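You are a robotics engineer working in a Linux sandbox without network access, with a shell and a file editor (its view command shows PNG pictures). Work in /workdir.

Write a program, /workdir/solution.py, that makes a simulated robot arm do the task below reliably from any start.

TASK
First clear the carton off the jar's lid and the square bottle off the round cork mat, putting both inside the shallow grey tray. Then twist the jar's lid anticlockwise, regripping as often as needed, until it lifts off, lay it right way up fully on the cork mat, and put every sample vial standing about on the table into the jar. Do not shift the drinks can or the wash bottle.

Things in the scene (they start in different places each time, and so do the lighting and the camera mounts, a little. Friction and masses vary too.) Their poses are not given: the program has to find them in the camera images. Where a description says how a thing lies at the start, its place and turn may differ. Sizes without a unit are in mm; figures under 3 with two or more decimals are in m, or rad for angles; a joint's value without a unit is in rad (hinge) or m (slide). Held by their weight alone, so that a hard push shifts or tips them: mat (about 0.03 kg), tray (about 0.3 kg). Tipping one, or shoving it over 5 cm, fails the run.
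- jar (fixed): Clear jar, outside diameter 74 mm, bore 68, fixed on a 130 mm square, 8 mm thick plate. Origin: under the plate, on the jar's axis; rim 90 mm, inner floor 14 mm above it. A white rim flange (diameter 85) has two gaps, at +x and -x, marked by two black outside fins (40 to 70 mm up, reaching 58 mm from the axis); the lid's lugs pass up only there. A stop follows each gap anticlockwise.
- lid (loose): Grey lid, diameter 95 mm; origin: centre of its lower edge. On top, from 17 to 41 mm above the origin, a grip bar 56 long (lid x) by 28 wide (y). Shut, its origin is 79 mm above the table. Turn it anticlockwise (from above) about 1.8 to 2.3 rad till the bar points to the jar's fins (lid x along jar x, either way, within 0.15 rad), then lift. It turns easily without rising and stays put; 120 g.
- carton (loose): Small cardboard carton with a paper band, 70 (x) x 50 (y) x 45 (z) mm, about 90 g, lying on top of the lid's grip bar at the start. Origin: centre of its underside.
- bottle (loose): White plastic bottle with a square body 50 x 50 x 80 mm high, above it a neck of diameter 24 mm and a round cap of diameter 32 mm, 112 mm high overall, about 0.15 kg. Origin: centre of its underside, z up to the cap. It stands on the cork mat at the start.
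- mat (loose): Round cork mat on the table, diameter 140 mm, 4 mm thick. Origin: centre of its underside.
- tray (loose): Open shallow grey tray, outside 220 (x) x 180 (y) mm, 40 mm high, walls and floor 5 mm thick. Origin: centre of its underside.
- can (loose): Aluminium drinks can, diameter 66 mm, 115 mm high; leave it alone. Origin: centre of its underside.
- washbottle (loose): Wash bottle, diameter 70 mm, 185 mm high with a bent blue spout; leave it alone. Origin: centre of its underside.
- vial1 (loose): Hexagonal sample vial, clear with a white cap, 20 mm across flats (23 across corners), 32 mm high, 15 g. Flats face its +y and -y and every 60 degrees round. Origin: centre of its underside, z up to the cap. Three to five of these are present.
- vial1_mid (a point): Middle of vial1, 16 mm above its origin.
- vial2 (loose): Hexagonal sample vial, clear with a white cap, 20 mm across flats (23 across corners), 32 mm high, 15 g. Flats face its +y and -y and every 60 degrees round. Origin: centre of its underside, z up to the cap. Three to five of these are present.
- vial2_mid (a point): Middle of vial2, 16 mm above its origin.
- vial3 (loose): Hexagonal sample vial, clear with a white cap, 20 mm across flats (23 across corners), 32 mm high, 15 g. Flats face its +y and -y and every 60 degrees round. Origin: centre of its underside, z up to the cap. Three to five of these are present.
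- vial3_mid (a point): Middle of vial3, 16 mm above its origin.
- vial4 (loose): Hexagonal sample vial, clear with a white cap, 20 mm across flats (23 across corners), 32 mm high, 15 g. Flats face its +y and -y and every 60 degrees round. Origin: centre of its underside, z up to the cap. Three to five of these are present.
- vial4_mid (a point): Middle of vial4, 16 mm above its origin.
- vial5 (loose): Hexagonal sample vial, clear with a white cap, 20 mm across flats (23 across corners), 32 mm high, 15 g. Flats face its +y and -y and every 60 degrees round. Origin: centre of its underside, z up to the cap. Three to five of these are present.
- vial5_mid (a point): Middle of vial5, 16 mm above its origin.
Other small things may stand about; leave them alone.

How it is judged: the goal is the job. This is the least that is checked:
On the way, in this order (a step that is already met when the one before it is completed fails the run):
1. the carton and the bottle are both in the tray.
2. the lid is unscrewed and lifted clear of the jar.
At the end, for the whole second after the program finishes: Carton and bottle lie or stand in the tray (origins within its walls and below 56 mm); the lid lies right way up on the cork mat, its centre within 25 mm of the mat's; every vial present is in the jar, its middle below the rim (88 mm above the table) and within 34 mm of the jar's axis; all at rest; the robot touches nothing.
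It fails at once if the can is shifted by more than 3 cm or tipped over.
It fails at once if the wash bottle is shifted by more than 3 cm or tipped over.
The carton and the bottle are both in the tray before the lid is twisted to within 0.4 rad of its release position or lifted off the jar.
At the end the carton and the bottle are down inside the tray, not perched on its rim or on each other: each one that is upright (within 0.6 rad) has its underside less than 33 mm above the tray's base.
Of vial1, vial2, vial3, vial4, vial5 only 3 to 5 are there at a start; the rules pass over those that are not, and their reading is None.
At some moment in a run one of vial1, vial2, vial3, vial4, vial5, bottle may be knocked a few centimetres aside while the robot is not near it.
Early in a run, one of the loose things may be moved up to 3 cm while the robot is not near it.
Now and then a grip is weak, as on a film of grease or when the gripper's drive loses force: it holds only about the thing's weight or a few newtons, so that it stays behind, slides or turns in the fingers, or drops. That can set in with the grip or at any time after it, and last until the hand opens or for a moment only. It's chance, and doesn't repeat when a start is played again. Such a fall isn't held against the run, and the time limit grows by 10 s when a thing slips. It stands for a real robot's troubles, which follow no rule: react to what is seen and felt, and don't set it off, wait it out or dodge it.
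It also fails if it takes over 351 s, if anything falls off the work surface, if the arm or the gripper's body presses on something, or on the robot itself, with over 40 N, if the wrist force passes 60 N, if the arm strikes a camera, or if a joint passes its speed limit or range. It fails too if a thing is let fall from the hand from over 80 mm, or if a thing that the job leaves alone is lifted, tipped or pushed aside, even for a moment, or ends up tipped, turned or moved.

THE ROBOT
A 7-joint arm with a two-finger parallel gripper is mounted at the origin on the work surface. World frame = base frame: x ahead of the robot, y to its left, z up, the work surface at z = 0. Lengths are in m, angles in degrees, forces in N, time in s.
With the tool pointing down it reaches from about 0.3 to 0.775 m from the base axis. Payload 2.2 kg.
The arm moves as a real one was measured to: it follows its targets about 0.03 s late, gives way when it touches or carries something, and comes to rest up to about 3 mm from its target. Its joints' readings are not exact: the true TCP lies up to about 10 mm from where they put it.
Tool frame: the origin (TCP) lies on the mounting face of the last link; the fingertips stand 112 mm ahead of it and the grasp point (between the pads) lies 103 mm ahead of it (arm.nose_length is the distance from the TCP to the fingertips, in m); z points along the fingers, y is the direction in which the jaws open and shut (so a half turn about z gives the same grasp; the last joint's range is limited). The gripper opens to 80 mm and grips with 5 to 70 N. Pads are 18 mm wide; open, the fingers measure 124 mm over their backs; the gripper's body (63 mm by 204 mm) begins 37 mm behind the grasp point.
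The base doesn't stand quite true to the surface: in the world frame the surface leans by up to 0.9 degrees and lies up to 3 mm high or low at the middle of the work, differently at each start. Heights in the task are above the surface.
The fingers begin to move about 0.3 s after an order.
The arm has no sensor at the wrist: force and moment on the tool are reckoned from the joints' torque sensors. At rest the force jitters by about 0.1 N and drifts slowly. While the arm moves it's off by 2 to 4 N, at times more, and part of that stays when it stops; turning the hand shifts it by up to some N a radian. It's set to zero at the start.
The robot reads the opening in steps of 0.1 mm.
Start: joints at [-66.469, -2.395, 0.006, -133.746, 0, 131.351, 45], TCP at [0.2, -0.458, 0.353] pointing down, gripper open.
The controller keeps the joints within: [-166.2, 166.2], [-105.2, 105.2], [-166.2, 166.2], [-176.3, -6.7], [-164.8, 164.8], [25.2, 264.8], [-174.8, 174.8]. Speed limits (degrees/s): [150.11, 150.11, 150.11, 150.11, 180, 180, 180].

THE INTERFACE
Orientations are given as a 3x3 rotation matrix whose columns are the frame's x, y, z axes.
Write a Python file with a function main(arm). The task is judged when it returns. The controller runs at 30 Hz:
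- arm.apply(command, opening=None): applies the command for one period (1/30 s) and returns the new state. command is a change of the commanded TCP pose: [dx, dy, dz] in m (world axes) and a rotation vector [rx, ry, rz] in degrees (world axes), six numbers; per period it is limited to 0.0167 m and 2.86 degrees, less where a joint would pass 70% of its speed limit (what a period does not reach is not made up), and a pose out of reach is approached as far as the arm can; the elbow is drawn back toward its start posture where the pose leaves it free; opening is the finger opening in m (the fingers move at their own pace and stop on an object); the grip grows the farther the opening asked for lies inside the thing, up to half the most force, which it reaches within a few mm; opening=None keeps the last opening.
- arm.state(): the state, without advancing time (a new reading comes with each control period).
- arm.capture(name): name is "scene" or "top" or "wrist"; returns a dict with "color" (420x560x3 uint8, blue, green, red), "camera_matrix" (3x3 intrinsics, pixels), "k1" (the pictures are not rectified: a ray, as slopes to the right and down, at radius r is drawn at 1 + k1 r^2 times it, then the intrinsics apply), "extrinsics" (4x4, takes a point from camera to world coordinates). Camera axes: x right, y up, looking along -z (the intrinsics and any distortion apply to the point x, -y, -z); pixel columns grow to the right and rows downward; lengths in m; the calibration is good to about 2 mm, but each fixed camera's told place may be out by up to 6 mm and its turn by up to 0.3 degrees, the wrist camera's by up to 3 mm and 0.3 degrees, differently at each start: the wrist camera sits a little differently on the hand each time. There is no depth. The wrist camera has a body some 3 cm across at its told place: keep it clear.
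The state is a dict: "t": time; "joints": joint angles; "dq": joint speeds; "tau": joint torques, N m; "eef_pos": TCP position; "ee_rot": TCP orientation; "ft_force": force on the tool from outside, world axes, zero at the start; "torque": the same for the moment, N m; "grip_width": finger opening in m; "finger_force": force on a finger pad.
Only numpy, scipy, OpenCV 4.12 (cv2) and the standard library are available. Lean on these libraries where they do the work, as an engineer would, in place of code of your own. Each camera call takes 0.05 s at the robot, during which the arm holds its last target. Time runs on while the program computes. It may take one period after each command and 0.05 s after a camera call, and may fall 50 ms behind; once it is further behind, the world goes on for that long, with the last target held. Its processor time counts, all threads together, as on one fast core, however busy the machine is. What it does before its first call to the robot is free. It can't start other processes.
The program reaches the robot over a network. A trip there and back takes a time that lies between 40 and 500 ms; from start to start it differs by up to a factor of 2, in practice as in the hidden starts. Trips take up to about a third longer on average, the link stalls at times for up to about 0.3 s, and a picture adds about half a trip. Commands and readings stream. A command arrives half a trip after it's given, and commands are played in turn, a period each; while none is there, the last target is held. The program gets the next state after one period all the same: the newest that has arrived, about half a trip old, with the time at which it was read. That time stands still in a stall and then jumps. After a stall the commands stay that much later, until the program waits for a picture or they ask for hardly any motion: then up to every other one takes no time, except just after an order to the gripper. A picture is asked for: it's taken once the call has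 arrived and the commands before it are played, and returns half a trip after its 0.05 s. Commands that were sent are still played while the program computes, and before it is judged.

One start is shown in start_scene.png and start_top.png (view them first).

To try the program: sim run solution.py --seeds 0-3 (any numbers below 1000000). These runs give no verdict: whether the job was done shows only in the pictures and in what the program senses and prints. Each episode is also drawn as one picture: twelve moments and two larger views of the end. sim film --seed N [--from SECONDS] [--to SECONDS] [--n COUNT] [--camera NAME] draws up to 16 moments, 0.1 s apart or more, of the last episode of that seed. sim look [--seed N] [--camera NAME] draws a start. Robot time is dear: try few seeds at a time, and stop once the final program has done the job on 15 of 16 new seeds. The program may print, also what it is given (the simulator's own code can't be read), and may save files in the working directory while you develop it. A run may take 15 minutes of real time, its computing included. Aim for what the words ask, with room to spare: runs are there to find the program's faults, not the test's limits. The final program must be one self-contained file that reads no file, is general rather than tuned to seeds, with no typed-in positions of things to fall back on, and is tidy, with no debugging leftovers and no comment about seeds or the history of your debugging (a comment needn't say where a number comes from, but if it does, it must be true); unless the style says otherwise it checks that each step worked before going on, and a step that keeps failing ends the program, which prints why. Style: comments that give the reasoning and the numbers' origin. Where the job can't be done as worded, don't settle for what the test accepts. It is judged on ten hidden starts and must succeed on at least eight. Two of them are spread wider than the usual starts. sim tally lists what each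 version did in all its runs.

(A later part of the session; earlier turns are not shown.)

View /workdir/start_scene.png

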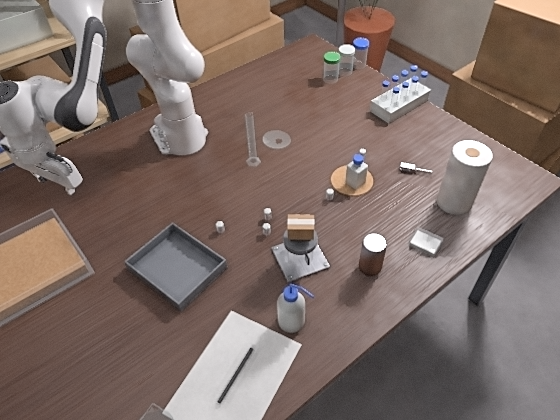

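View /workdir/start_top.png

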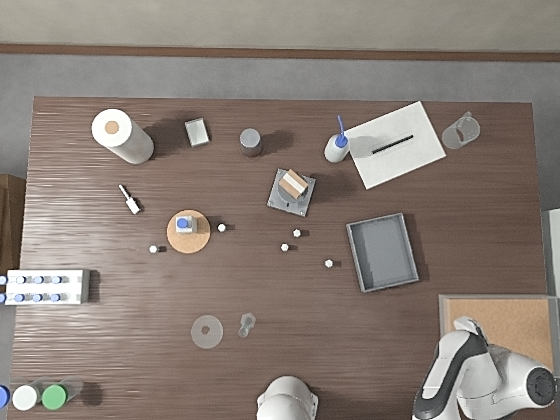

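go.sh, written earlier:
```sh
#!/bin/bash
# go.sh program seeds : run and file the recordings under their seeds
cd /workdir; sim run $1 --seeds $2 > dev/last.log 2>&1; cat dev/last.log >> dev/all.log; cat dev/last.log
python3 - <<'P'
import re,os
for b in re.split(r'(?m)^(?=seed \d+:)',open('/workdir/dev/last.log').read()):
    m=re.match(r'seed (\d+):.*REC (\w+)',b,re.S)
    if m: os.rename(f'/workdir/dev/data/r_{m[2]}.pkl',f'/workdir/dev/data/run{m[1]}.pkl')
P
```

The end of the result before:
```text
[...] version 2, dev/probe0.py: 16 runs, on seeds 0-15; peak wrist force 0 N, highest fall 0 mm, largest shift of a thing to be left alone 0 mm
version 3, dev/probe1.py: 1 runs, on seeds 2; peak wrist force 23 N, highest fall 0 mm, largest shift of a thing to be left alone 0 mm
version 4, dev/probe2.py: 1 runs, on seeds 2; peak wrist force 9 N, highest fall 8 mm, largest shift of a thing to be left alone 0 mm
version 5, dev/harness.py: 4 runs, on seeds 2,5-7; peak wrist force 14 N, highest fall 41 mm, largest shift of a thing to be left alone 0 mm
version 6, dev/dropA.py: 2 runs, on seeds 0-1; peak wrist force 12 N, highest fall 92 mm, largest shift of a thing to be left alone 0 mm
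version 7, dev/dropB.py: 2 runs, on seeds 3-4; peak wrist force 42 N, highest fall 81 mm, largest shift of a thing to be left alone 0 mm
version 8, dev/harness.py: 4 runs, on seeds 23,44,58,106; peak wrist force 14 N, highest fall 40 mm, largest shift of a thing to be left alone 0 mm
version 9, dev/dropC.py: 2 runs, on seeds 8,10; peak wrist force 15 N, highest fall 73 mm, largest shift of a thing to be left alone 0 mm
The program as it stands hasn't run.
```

```bash
cd /workdir && cat dev/plot.py; cat dev/harness.py; cat dev/go.sh; ls dev dev/data | head -80; ls -t /tmp/bash_jobs.*/ | head -3
```

```text
import sys,pickle,numpy as np
P,L,F=pickle.load(open(f'dev/data/run{sys.argv[1]}.pkl','rb'))
np.set_printoptions(precision=1,suppress=True,linewidth=200,sign=' ')
for a,b,k in np.array(sys.argv[2:],float).reshape(-1,3):
    for c,o,s in [l for l in L if a<l[2]['t']<b][::int(k)]:
        R=s['ee_rot']; print(f"{s['t']:.2f}",(s['eef_pos']+R[:,2]*.103)*1000,f"yaw {np.degrees(np.arctan2(R[1,0],R[0,0])):.1f}",'F',s['ft_force'],'Tz',round(s['torque'][2],2),'w',round(s['grip_width']*1000,1),round(s['finger_force'],1))
    print()
# development wrapper: records pictures, fits and forces around the unchanged solution
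import sys,pickle,hashlib,traceback,numpy as np
sys.path.insert(0,'/workdir')
import solution as S
class Rec:
    def __init__(s,arm): s.arm=arm; s.pics=[]; s.log=[]; s.hook=None
    def state(s): return s.arm.state()
    def apply(s,c,o=None):
        if s.hook: c,o=s.hook(c,o)
        st=s.arm.apply(c,o); s.log.append((np.array(c),o,st)); return st
    def capture(s,n):
        d=s.arm.capture(n); s.pics.append(dict(d,name=n,t=s.arm.state()['t'])); return d
def run(arm,setup=None):
    np.set_printoptions(precision=4,suppress=True,linewidth=200)
    r=Rec(arm); J=S.Job; fits=[]
    bf=J.best_fit
    def best_fit(self,view,options,*a,**k):
        o=bf(self,view,options,*a,**k); nm=[n for n in dir(S) if getattr(S,n) is o[1]][0]
        fits.append((len(r.pics)-1,nm,o[0],o[2].p,o[2].R,self.camera_shift))
        self.say(f'   fit {nm} {o[0]:.2f} {o[2].p} up{o[2].R[2].round(2)}'); return o
    J.best_fit=best_fit
    tk=J.take; Q=[]; rf=S.refine
    def refine(*a,**k):
        o=rf(*a,**k); Q.append(round(o[0],2)); return o
    S.refine=refine
    def take(self,*a):
        o=tk(self,*a); p=o[0]; h=self.hand
        self.say(f'   took {p.p} up{p.R[2].round(2)} hand {h.stance.p} yaw {np.degrees(h.stance.yaw):.0f} lean {h.stance.lean} w {h.held_width:.4f} q {Q[-3:]} he {self.height_error}'); return o
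    J.take=take
    fl=S.Hand.feel
    def feel(self,z,*a):
        o=fl(self,z,*a)
        if o is not None: print(f'            touch {o*1000:.1f} short')
        return o
    S.Hand.feel=feel
    if setup: setup(r,S)
    try: S.main(r)
    except Exception: print(traceback.format_exc())
    finally:
        n=hashlib.md5(r.pics[0]['extrinsics'].round(3).tobytes()+r.pics[1]['extrinsics'].tobytes()).hexdigest()[:6]
        print('REC',n); pickle.dump((r.pics,r.log,fits),open(f'/workdir/dev/data/r_{n}.pkl','wb'))
def main(arm): run(arm)
#!/bin/bash
# go.sh program seeds : run and file the recordings under their seeds
cd /workdir; sim run $1 --seeds $2 > dev/last.log 2>&1; cat dev/last.log >> dev/all.log; cat dev/last.log
python3 - <<'P'
import re,os
for b in re.split(r'(?m)^(?=seed \d+:)',open('/workdir/dev/last.log').read()):
    m=re.match(r'seed (\d+):.*REC (\w+)',b,re.S)
    if m: os.rename(f'/workdir/dev/data/r_{m[2]}.pkl',f'/workdir/dev/data/run{m[1]}.pkl')
P
dev:
all.log
data
dropA.py
dropB.py
dropC.py
drops.py
ed.py
geo.py
go.sh
harness.py
last.log
looks
looks.py
m0.png
m1.png
m2.png
mont.py
p0.log
part_task.py
part_vision.py
plot.py
probe0.py
probe1.py
probe2.py
show.py
t_b.py
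t_c.py
t_fp.py
t_s.py
t_spot.py
t_top.py
t_w.py
t_w2.py

dev/data:
p1.pkl
p2.pkl
run0.pkl
run1.pkl
run10.pkl
run106.pkl
run2.pkl
run23.pkl
run3.pkl
run4.pkl
run44.pkl
run5.pkl
run58.pkl
run6.pkl
run7.pkl
run8.pkl
s0.pkl
s1.pkl
s10.pkl
s100.pkl
s101.pkl
s102.pkl
s103.pkl
s104.pkl
s105.pkl
s106.pkl
s107.pkl
s108.pkl
s109.pkl
s11.pkl
s110.pkl
s111.pkl
s112.pkl
s113.pkl
s114.pkl
s115.pkl
s116.pkl
s117.pkl
s118.pkl
s119.pkl
s12.pkl
s13.pkl
s14.pkl
s15.pkl
c6a3e15e0df8
```

```bash
cd /workdir && cat dev/last.log | head -120; python3 - <<'P'
import pickle,numpy as np
np.set_printoptions(precision=0,suppress=True,linewidth=200)
P,L,F=pickle.load(open('dev/data/run8.pkl','rb'))
last=-1
for c,o,s in L:
    R=s['ee_rot']
    if R[2,2]>-0.98 and s['t']>last+0.4:
        last=s['t']; print(f"{s['t']:.1f}",(s['eef_pos']+R[:,2]*.103)*1000,R[:,2]*100,np.array(s['joints']),np.abs(s['dq']).max().round(),np.array(s['ft_force']))
P
```

```text
seed 8: ran (217.05 s, 6.73 s of it while the program computed)
  peaks (forces smoothed over 0.04 s; joint_speed as a share of its limit): {'wrist_N': 14.63, 'joint_speed': 0.76}
  printed:
     13.5 s  jar at [ 0.559 -0.001  0.005]; wrist camera off by [ 0.2 -2.4  0.2] mm, top camera by [4.6 7.5 4.6] mm
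     14.9 s     fit CARTON 0.66 [0.5577 0.0035 0.1487] up[ 0.01 -0.02  1.  ]
     23.8 s     took [0.5577 0.0041 0.1477] up[ 0.03 -0.03  1.  ] hand [0.5577 0.0041 0.1491] yaw 80 lean 0.0 w 0.0496 q [0.78, 0.79, 0.79] he None
                touch 13.4 short
     33.5 s     fit CARTON 0.76 [ 0.5194 -0.2318  0.0311] up[-0.08 -0.03  1.  ]
     33.5 s  carton is in the tray
     38.4 s     fit CAP 0.79 [0.4554 0.3939 0.0045] up[-0. -0.  1.]
     44.2 s     took [0.456  0.3926 0.0088] up[-0. -0.  1.] hand [0.456  0.3926 0.1118] yaw 0 lean 0.0 w 0.0314 q [0.8, 0.79, 0.76] he None
                touch 13.5 short
     55.3 s     fit CAP 0.80 [ 0.6149 -0.2603  0.0066] up[0. 0. 1.]
     55.3 s  bottle is in the tray
     56.7 s     fit CARTON 0.77 [ 0.5216 -0.2333  0.0329] up[-0.   -0.03  1.  ]
     56.7 s  carton is in the tray
     68.6 s     fit LID 0.72 [ 0.5604 -0.0009  0.0855] up[0.   0.01 1.  ]
                touch 5.1 short
     74.9 s     took [ 0.5605 -0.0011  0.0863] up[-0.01  0.01  1.  ] hand [ 0.5607 -0.0009  0.1134] yaw -86 lean 0.0 w 0.0279 q [0.7, 0.7, 0.72] he None
     78.9 s  lid turned by 2.08 rad
     81.5 s  lid is lifted
                touch 15.6 short
     90.2 s     fit LID 0.73 [0.4391 0.2924 0.0084] up[-0.   -0.02  1.  ]
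     90.2 s     fit MAT 0.86 [0.4361 0.2947 0.0048] up[ 0. -0.  1.]
     90.2 s  lid is on the mat, 4 mm off its middle
     96.4 s  3 vials to fetch
    103.5 s     fit VIAL 0.85 [0.5299 0.3599 0.0242] up[-0.  0.  1.]
    109.8 s     took [0.5295 0.3604 0.0233] up[-0.    0.01  1.  ] hand [0.5295 0.3604 0.0363] yaw -32 lean 0.0 w 0.0197 q [0.85, 0.84, 0.85] he -0.0009205594431391378
    111.4 s     TEST DROP at [0.5837 0.1588 0.1435]
    112.5 s  vial: it slipped from the fingers
    125.3 s     fit VIAL 0.83 [0.553  0.1326 0.0231] up[0. 0. 1.]
    134.7 s     took [0.5508 0.1322 0.0203] up[ 0. -0.  1.] hand [0.5508 0.1322 0.0333] yaw 93 lean 0.0 w 0.0197 q [0.3, 0.31, 0.3] he -0.0009205594431391378
    139.6 s  vial 1 is in the jar
    141.0 s     fit VIAL 0.80 [ 0.4904 -0.0894  0.022 ] up[ 0. -0.  1.]
    146.2 s     took [ 0.4907 -0.0898  0.0205] up[-0.   -0.01  1.  ] hand [ 0.4907 -0.0898  0.0335] yaw 86 lean 0.0 w 0.0211 q [0.82, 0.82, 0.82] he -0.0009205594431391378
    147.2 s     TEST DROP at [ 0.5142 -0.0537  0.1435]
    148.3 s  vial: it slipped from the fingers
    161.2 s     fit LYING_VIAL 0.84 [0.535  0.0895 0.015 ] up[ 0.  1. -0.]
    174.3 s     took [0.5325 0.0924 0.0256] up[ 0.  1. -0.] hand [0.5325 0.0924 0.0226] yaw -18 lean 0.78 w 0.0166 q [0.75, 0.57, 0.75] he -0.0009205594431391378
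    182.4 s  vial 2 is in the jar
    184.2 s     fit LYING_VIAL 0.27 [0.485  0.2722 0.0127] up[-0.  1.  0.]
    184.2 s     fit LYING_VIAL 0.30 [0.4903 0.2844 0.0223] up[-0.  1. -0.]
    188.6 s     fit LYING_VIAL 0.32 [ 0.5517 -0.1255  0.0131] up[ 0.  1. -0.]
    188.6 s     fit LYING_VIAL 0.41 [ 0.6141 -0.1249  0.0117] up[ 0.  1. -0.]
    192.5 s     fit VIAL 0.35 [ 0.5316 -0.056   0.0206] up[-0. -0.  1.]
    192.5 s     fit VIAL 0.42 [ 0.4976 -0.0019  0.0234] up[-0. -0.  1.]
    198.5 s     fit VIAL 0.41 [0.5717 0.0806 0.0171] up[-0. -0.  1.]
    198.5 s     fit VIAL 0.41 [0.5716 0.0807 0.0174] up[-0. -0.  1.]
    201.3 s     fit VIAL 0.47 [ 0.6355 -0.0151  0.0206] up[-0.  0.  1.]
    201.3 s     fit VIAL 0.47 [ 0.6355 -0.0151  0.0206] up[-0.  0.  1.]
    207.4 s     fit VIAL 0.42 [0.4813 0.0139 0.0144] up[0. 0. 1.]
    207.4 s     fit VIAL 0.43 [0.5637 0.0683 0.0156] up[-0. -0.  1.]
    214.6 s  1 vial(s) not found outside the jar, so taken to be in it
    214.6 s  done
    REC c05088
seed 10: ran (230.79 s, 7.85 s of it while the program computed)
  peaks (forces smoothed over 0.04 s; joint_speed as a share of its limit): {'wrist_N': 10.83, 'joint_speed': 0.46}
  printed:
     12.4 s  jar at [ 0.653 -0.1    0.004]; wrist camera off by [ 2.7 -3.3 -0.3] mm, top camera by [ 4.1 -0.1  4. ] mm
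     14.3 s     fit CARTON 0.75 [ 0.658  -0.1012  0.1447] up[0.1  0.03 0.99]
     23.6 s     took [ 0.6554 -0.102   0.1481] up[0.01 0.01 1.  ] hand [ 0.6554 -0.102   0.1481] yaw 26 lean 0.0 w 0.0496 q [0.78, 0.51, 0.78] he None
                touch 20.6 short
     32.8 s     fit CARTON 0.76 [ 0.5431 -0.3563  0.0322] up[0.01 0.01 1.  ]
     32.8 s  carton is in the tray
     38.0 s     fit CAP 0.82 [0.5129 0.2587 0.0067] up[-0. -0.  1.]
     43.4 s     took [0.514  0.2602 0.012 ] up[-0.  0.  1.] hand [0.514  0.2602 0.115 ] yaw 30 lean 0.0 w 0.0312 q [0.82, 0.82, 0.82] he None
                touch 15.8 short
     55.4 s     fit CAP 0.82 [ 0.6338 -0.3412  0.0053] up[ 0. -0.  1.]
     55.4 s  bottle is in the tray
     56.6 s     fit CARTON 0.76 [ 0.5432 -0.3563  0.0323] up[0.01 0.01 1.  ]
     56.6 s  carton is in the tray
     65.5 s     fit LID 0.70 [ 0.6538 -0.101   0.0866] up[-0.   -0.01  1.  ]
                touch 8.3 short
     73.5 s     took [ 0.6534 -0.1007  0.0848] up[-0.01 -0.02  1.  ] hand [ 0.6534 -0.1002  0.1151] yaw 35 lean 0.0 w 0.0279 q [0.68, 0.68, 0.68] he None
     77.2 s  lid turned by 1.88 rad
     79.0 s  lid is lifted
                touch 17.4 short
     86.2 s     fit LID 0.71 [0.5323 0.2701 0.0143] up[-0.   -0.01  1.  ]
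     86.2 s     fit MAT 0.81 [0.5277 0.2708 0.0103] up[-0.  0.  1.]
     86.2 s  lid is on the mat, 5 mm off its middle
     93.0 s  4 vials to fetch
    100.5 s     fit VIAL 0.82 [0.5648 0.4381 0.0302] up[-0.    0.01  1.  ]
    105.3 s     took [0.5646 0.4382 0.0293] up[-0.    0.01  1.  ] hand [0.5646 0.4382 0.0423] yaw -21 lean 0.0 w 0.0197 q [0.85, 0.85, 0.85] he 0.002289281649137595
    105.8 s  vial: it slipped from the fingers
    121.4 s     fit VIAL 0.82 [0.566  0.4395 0.0303] up[-0.    0.01  1.  ]
    126.4 s     took [0.5656 0.4396 0.0292] up[-0.    0.01  1.  ] hand [0.5656 0.4396 0.0422] yaw -20 lean 0.0 w 0.0197 q [0.85, 0.85, 0.85] he 0.002289281649137595
    135.1 s  vial 1 is in the jar
    139.5 s     fit VIAL 0.84 [0.349  0.2955 0.0289] up[-0.  0.  1.]
    145.1 s     took [0.3487 0.2956 0.0283] up[-0.    0.01  1.  ] hand [0.3487 0.2956 0.0413] yaw -19 lean 0.0 w 0.0195 q [0.85, 0.85, 0.85] he 0.002289281649137595
    147.7 s     TEST DROP at [ 0.6253 -0.0322  0.1452]
    148.8 s  vial: it slipped from the fingers
    160.8 s     fit VIAL 0.85 [0.5292 0.089  0.0274] up[-0.  0.  1.]
    165.4 s     took [0.5285 0.0895 0.0258] up[-0.    0.01  1.  ] hand [0.5285 0.0895 0.0388] yaw -93 lean 0.0 w 0.0197 q [0.82, 0.82, 0.82] he 0.002289281649137595
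    169.9 s  vial 2 is in the jar
    171.3 s     fit VIAL 0.85 [ 0.4539 -0.0395  0.0266] up[-0.  0.  1.]
    175.9 s     took [ 0.4536 -0.0389  0.0245] up[-0.  0.  1.] hand [ 0.4536 -0.0389  0.0375] yaw -60 lean 0.0 w 0.0197 q [0.88, 0.88, 0.88] he 0.002289281649137595
    177.3 s     TEST DROP at [ 0.6135 -0.0958  0.1452]
    178.3 s  vial: it slipped from the fingers
    191.0 s     fit LYING_VIAL 0.29 [0.5765 0.2491 0.0199] up[-0.  1.  0.]
    191.0 s     fit LYING_VIAL 0.28 [0.5765 0.249  0.0199] up[-0.  1.  0.]
    194.4 s     fit LYING_VIAL 0.25 [ 0.6343 -0.2486  0.0151] up[0. 1. 0.]
    194.4 s     fit LYING_VIAL 0.33 [ 0.555  -0.2481  0.0162] up[ 0.  1. -0.]
    200.6 s     fit VIAL 0.27 [ 0.6238 -0.0335  0.0235] up[-0. -0.  1.]
    200.6 s     fit VIAL 0.40 [ 0.6324 -0.0188  0.0206] up[-0.  0.  1.]
    202.2 s     fit VIAL 0.38 [ 0.6404 -0.0187  0.0189] up[-0. -0.  1.]
    202.2 s     fit VIAL 0.38 [ 0.6404 -0.0187  0.0189] up[-0. -0.  1.]
    208.0 s     fit VIAL 0.37 [ 0.6485 -0.1651  0.0232] up[0. 0. 1.]
    208.0 s     fit VIAL 0.37 [ 0.6485 -0.1651  0.0232] up[0. 0. 1.]
    213.8 s     fit VIAL 0.40 [ 0.639  -0.0187  0.0208] up[ 0. -0.  1.]
    213.8 s     fit VIAL 0.41 [ 0.639  -0.0187  0.0208] up[ 0. -0.  1.]
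    217.4 s     fit VIAL 0.38 [ 0.5735 -0.1096  0.0178] up[ 0. -0.  1.]
    217.4 s     fit VIAL 0.42 [ 0.6337 -0.0312  0.0193] up[-0.  0.  1.]
    223.2 s     fit VIAL 0.38 [ 0.7337 -0.0861  0.0217] up[-0.  0.  1.]
    223.2 s     fit VIAL 0.40 [ 0.7003 -0.1275  0.0225] up[-0.  0.  1.]
    228.5 s  2 vial(s) not found outside the jar, so taken to be in it
    228.5 s  done
    REC 9c16ad
seed 8 drawn, picture: /workdir/pics/film_33_8.png
seed 10 drawn, picture: /workdir/pics/film_33_10.png
2 run
163.6 [538.  70. 131.] [  5.  20. -98.] [  -3.   16.    9. -131.   17.  150.  -39.] 25.0 [11.  9. -0.]
164.0 [538.  73. 130.] [ 15.  26. -95.] [  -4.   15.   11. -135.   30.  158.  -34.] 33.0 [11.  6.  1.]
164.4 [537.  76. 131.] [ 28.  27. -92.] [  -6.   15.   16. -137.   45.  167.  -32.] 47.0 [9. 4. 1.]
164.9 [534.  81. 130.] [ 44.  21. -87.] [ -16.   19.   33. -136.   76.  184.  -44.] 112.0 [ 8. -0.  1.]
165.3 [534.  82. 125.] [ 51.  15. -85.] [   4.   20.   13. -126.  125.  184.  -83.] 107.0 [7. 2. 0.]
165.7 [536.  84. 126.] [ 59.   4. -80.] [  41.   23.  -26. -124.  152.  180.  -91.] 81.0 [6. 2. 0.]
166.2 [537.  86. 125.] [ 64.  -7. -77.] [  64.   32.  -47. -124.  156.  178.  -77.] 38.0 [4. 1. 2.]
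166.6 [539.  87. 125.] [ 65. -14. -74.] [  73.   39.  -53. -124.  151.  178.  -60.] 39.0 [4. 1. 3.]
167.0 [539.  87. 117.] [ 66. -15. -74.] [  78.   45.  -56. -126.  142.  175.  -45.] 36.0 [4. 0. 4.]
167.4 [539.  87. 113.] [ 66. -15. -74.] [  83.   50.  -59. -128.  135.  171.  -32.] 22.0 [3. 2. 1.]
168.2 [539.  88. 111.] [ 66. -15. -74.] [  87.   55.  -62. -130.  130.  167.  -23.] 0.0 [4. 1. 1.]
168.6 [539.  87. 112.] [ 66. -15. -74.] [  87.   56.  -62. -130.  130.  166.  -22.] 11.0 [4. 1. 1.]
169.0 [534.  90. 114.] [ 67. -20. -71.] [  89.   59.  -63. -130.  130.  169.  -14.] 12.0 [4. 1. 2.]
169.4 [535.  89. 114.] [ 67. -21. -71.] [  91.   61.  -63. -130.  128.  168.  -10.] 7.0 [ 4. -0.  2.]
169.8 [535.  89. 114.] [ 67. -21. -71.] [  92.   62.  -64. -131.  127.  167.   -8.] 1.0 [4. 0. 2.]
170.5 [535.  89. 114.] [ 67. -21. -71.] [  92.   63.  -64. -131.  127.  166.   -7.] 0.0 [ 4. -0.  3.]
170.9 [532.  94. 112.] [ 67. -21. -71.] [  93.   63.  -64. -131.  127.  166.   -6.] 8.0 [5. 1. 4.]
171.3 [532.  92.  52.] [ 67. -21. -71.] [  92.   74.  -60. -127.  135.  163.   -5.] 1.0 [ 3.  1. -0.]
171.8 [533.  92.  54.] [ 67. -21. -71.] [  92.   74.  -60. -127.  135.  163.   -4.] 2.0 [2. 1. 0.]
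172.2 [532.  92.  46.] [ 67. -21. -71.] [  92.   76.  -60. -127.  135.  162.   -3.] 3.0 [ 3.  1. -0.]
172.6 [532.  92.  37.] [ 67. -21. -71.] [  92.   78.  -59. -126.  136.  162.   -3.] 4.0 [3. 1. 1.]
173.0 [532.  92.  28.] [ 67. -21. -71.] [  92.   79.  -59. -126.  137.  161.   -3.] 5.0 [3. 2. 1.]
173.4 [532.  92.  22.] [ 67. -21. -71.] [  92.   80.  -58. -125.  138.  161.   -2.] 0.0 [3. 2. 2.]
173.9 [532.  92.  22.] [ 67. -21. -71.] [  92.   80.  -58. -125.  138.  161.   -2.] 0.0 [3. 2. 2.]
174.3 [532.  92.  22.] [ 67. -21. -71.] [  92.   81.  -58. -125.  138.  161.   -2.] 0.0 [3. 2. 1.]
174.7 [534.  91.  32.] [ 67. -22. -71.] [  92.   80.  -59. -126.  137.  161.   -2.] 21.0 [ 3.  2. -1.]
175.2 [534.  92. 129.] [ 67. -21. -71.] [  95.   64.  -67. -133.  122.  164.   -1.] 20.0 [4. 1. 2.]
175.6 [533.  89. 130.] [ 65. -20. -73.] [  94.   61.  -67. -133.  119.  165.   -1.] 21.0 [3. 2. 1.]
176.0 [539.  73. 130.] [ 55. -17. -82.] [  86.   51.  -64. -133.  103.  165.    4.] 56.0 [4. 1. 2.]
176.4 [545.  51. 129.] [ 39. -12. -91.] [  79.   42.  -63. -134.   78.  160.   18.] 55.0 [5. 2. 1.]
176.9 [552.  24. 131.] [ 20.  -6. -98.] [  70.   38.  -63. -130.   57.  148.   28.] 38.0 [5. 2. 0.]
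```

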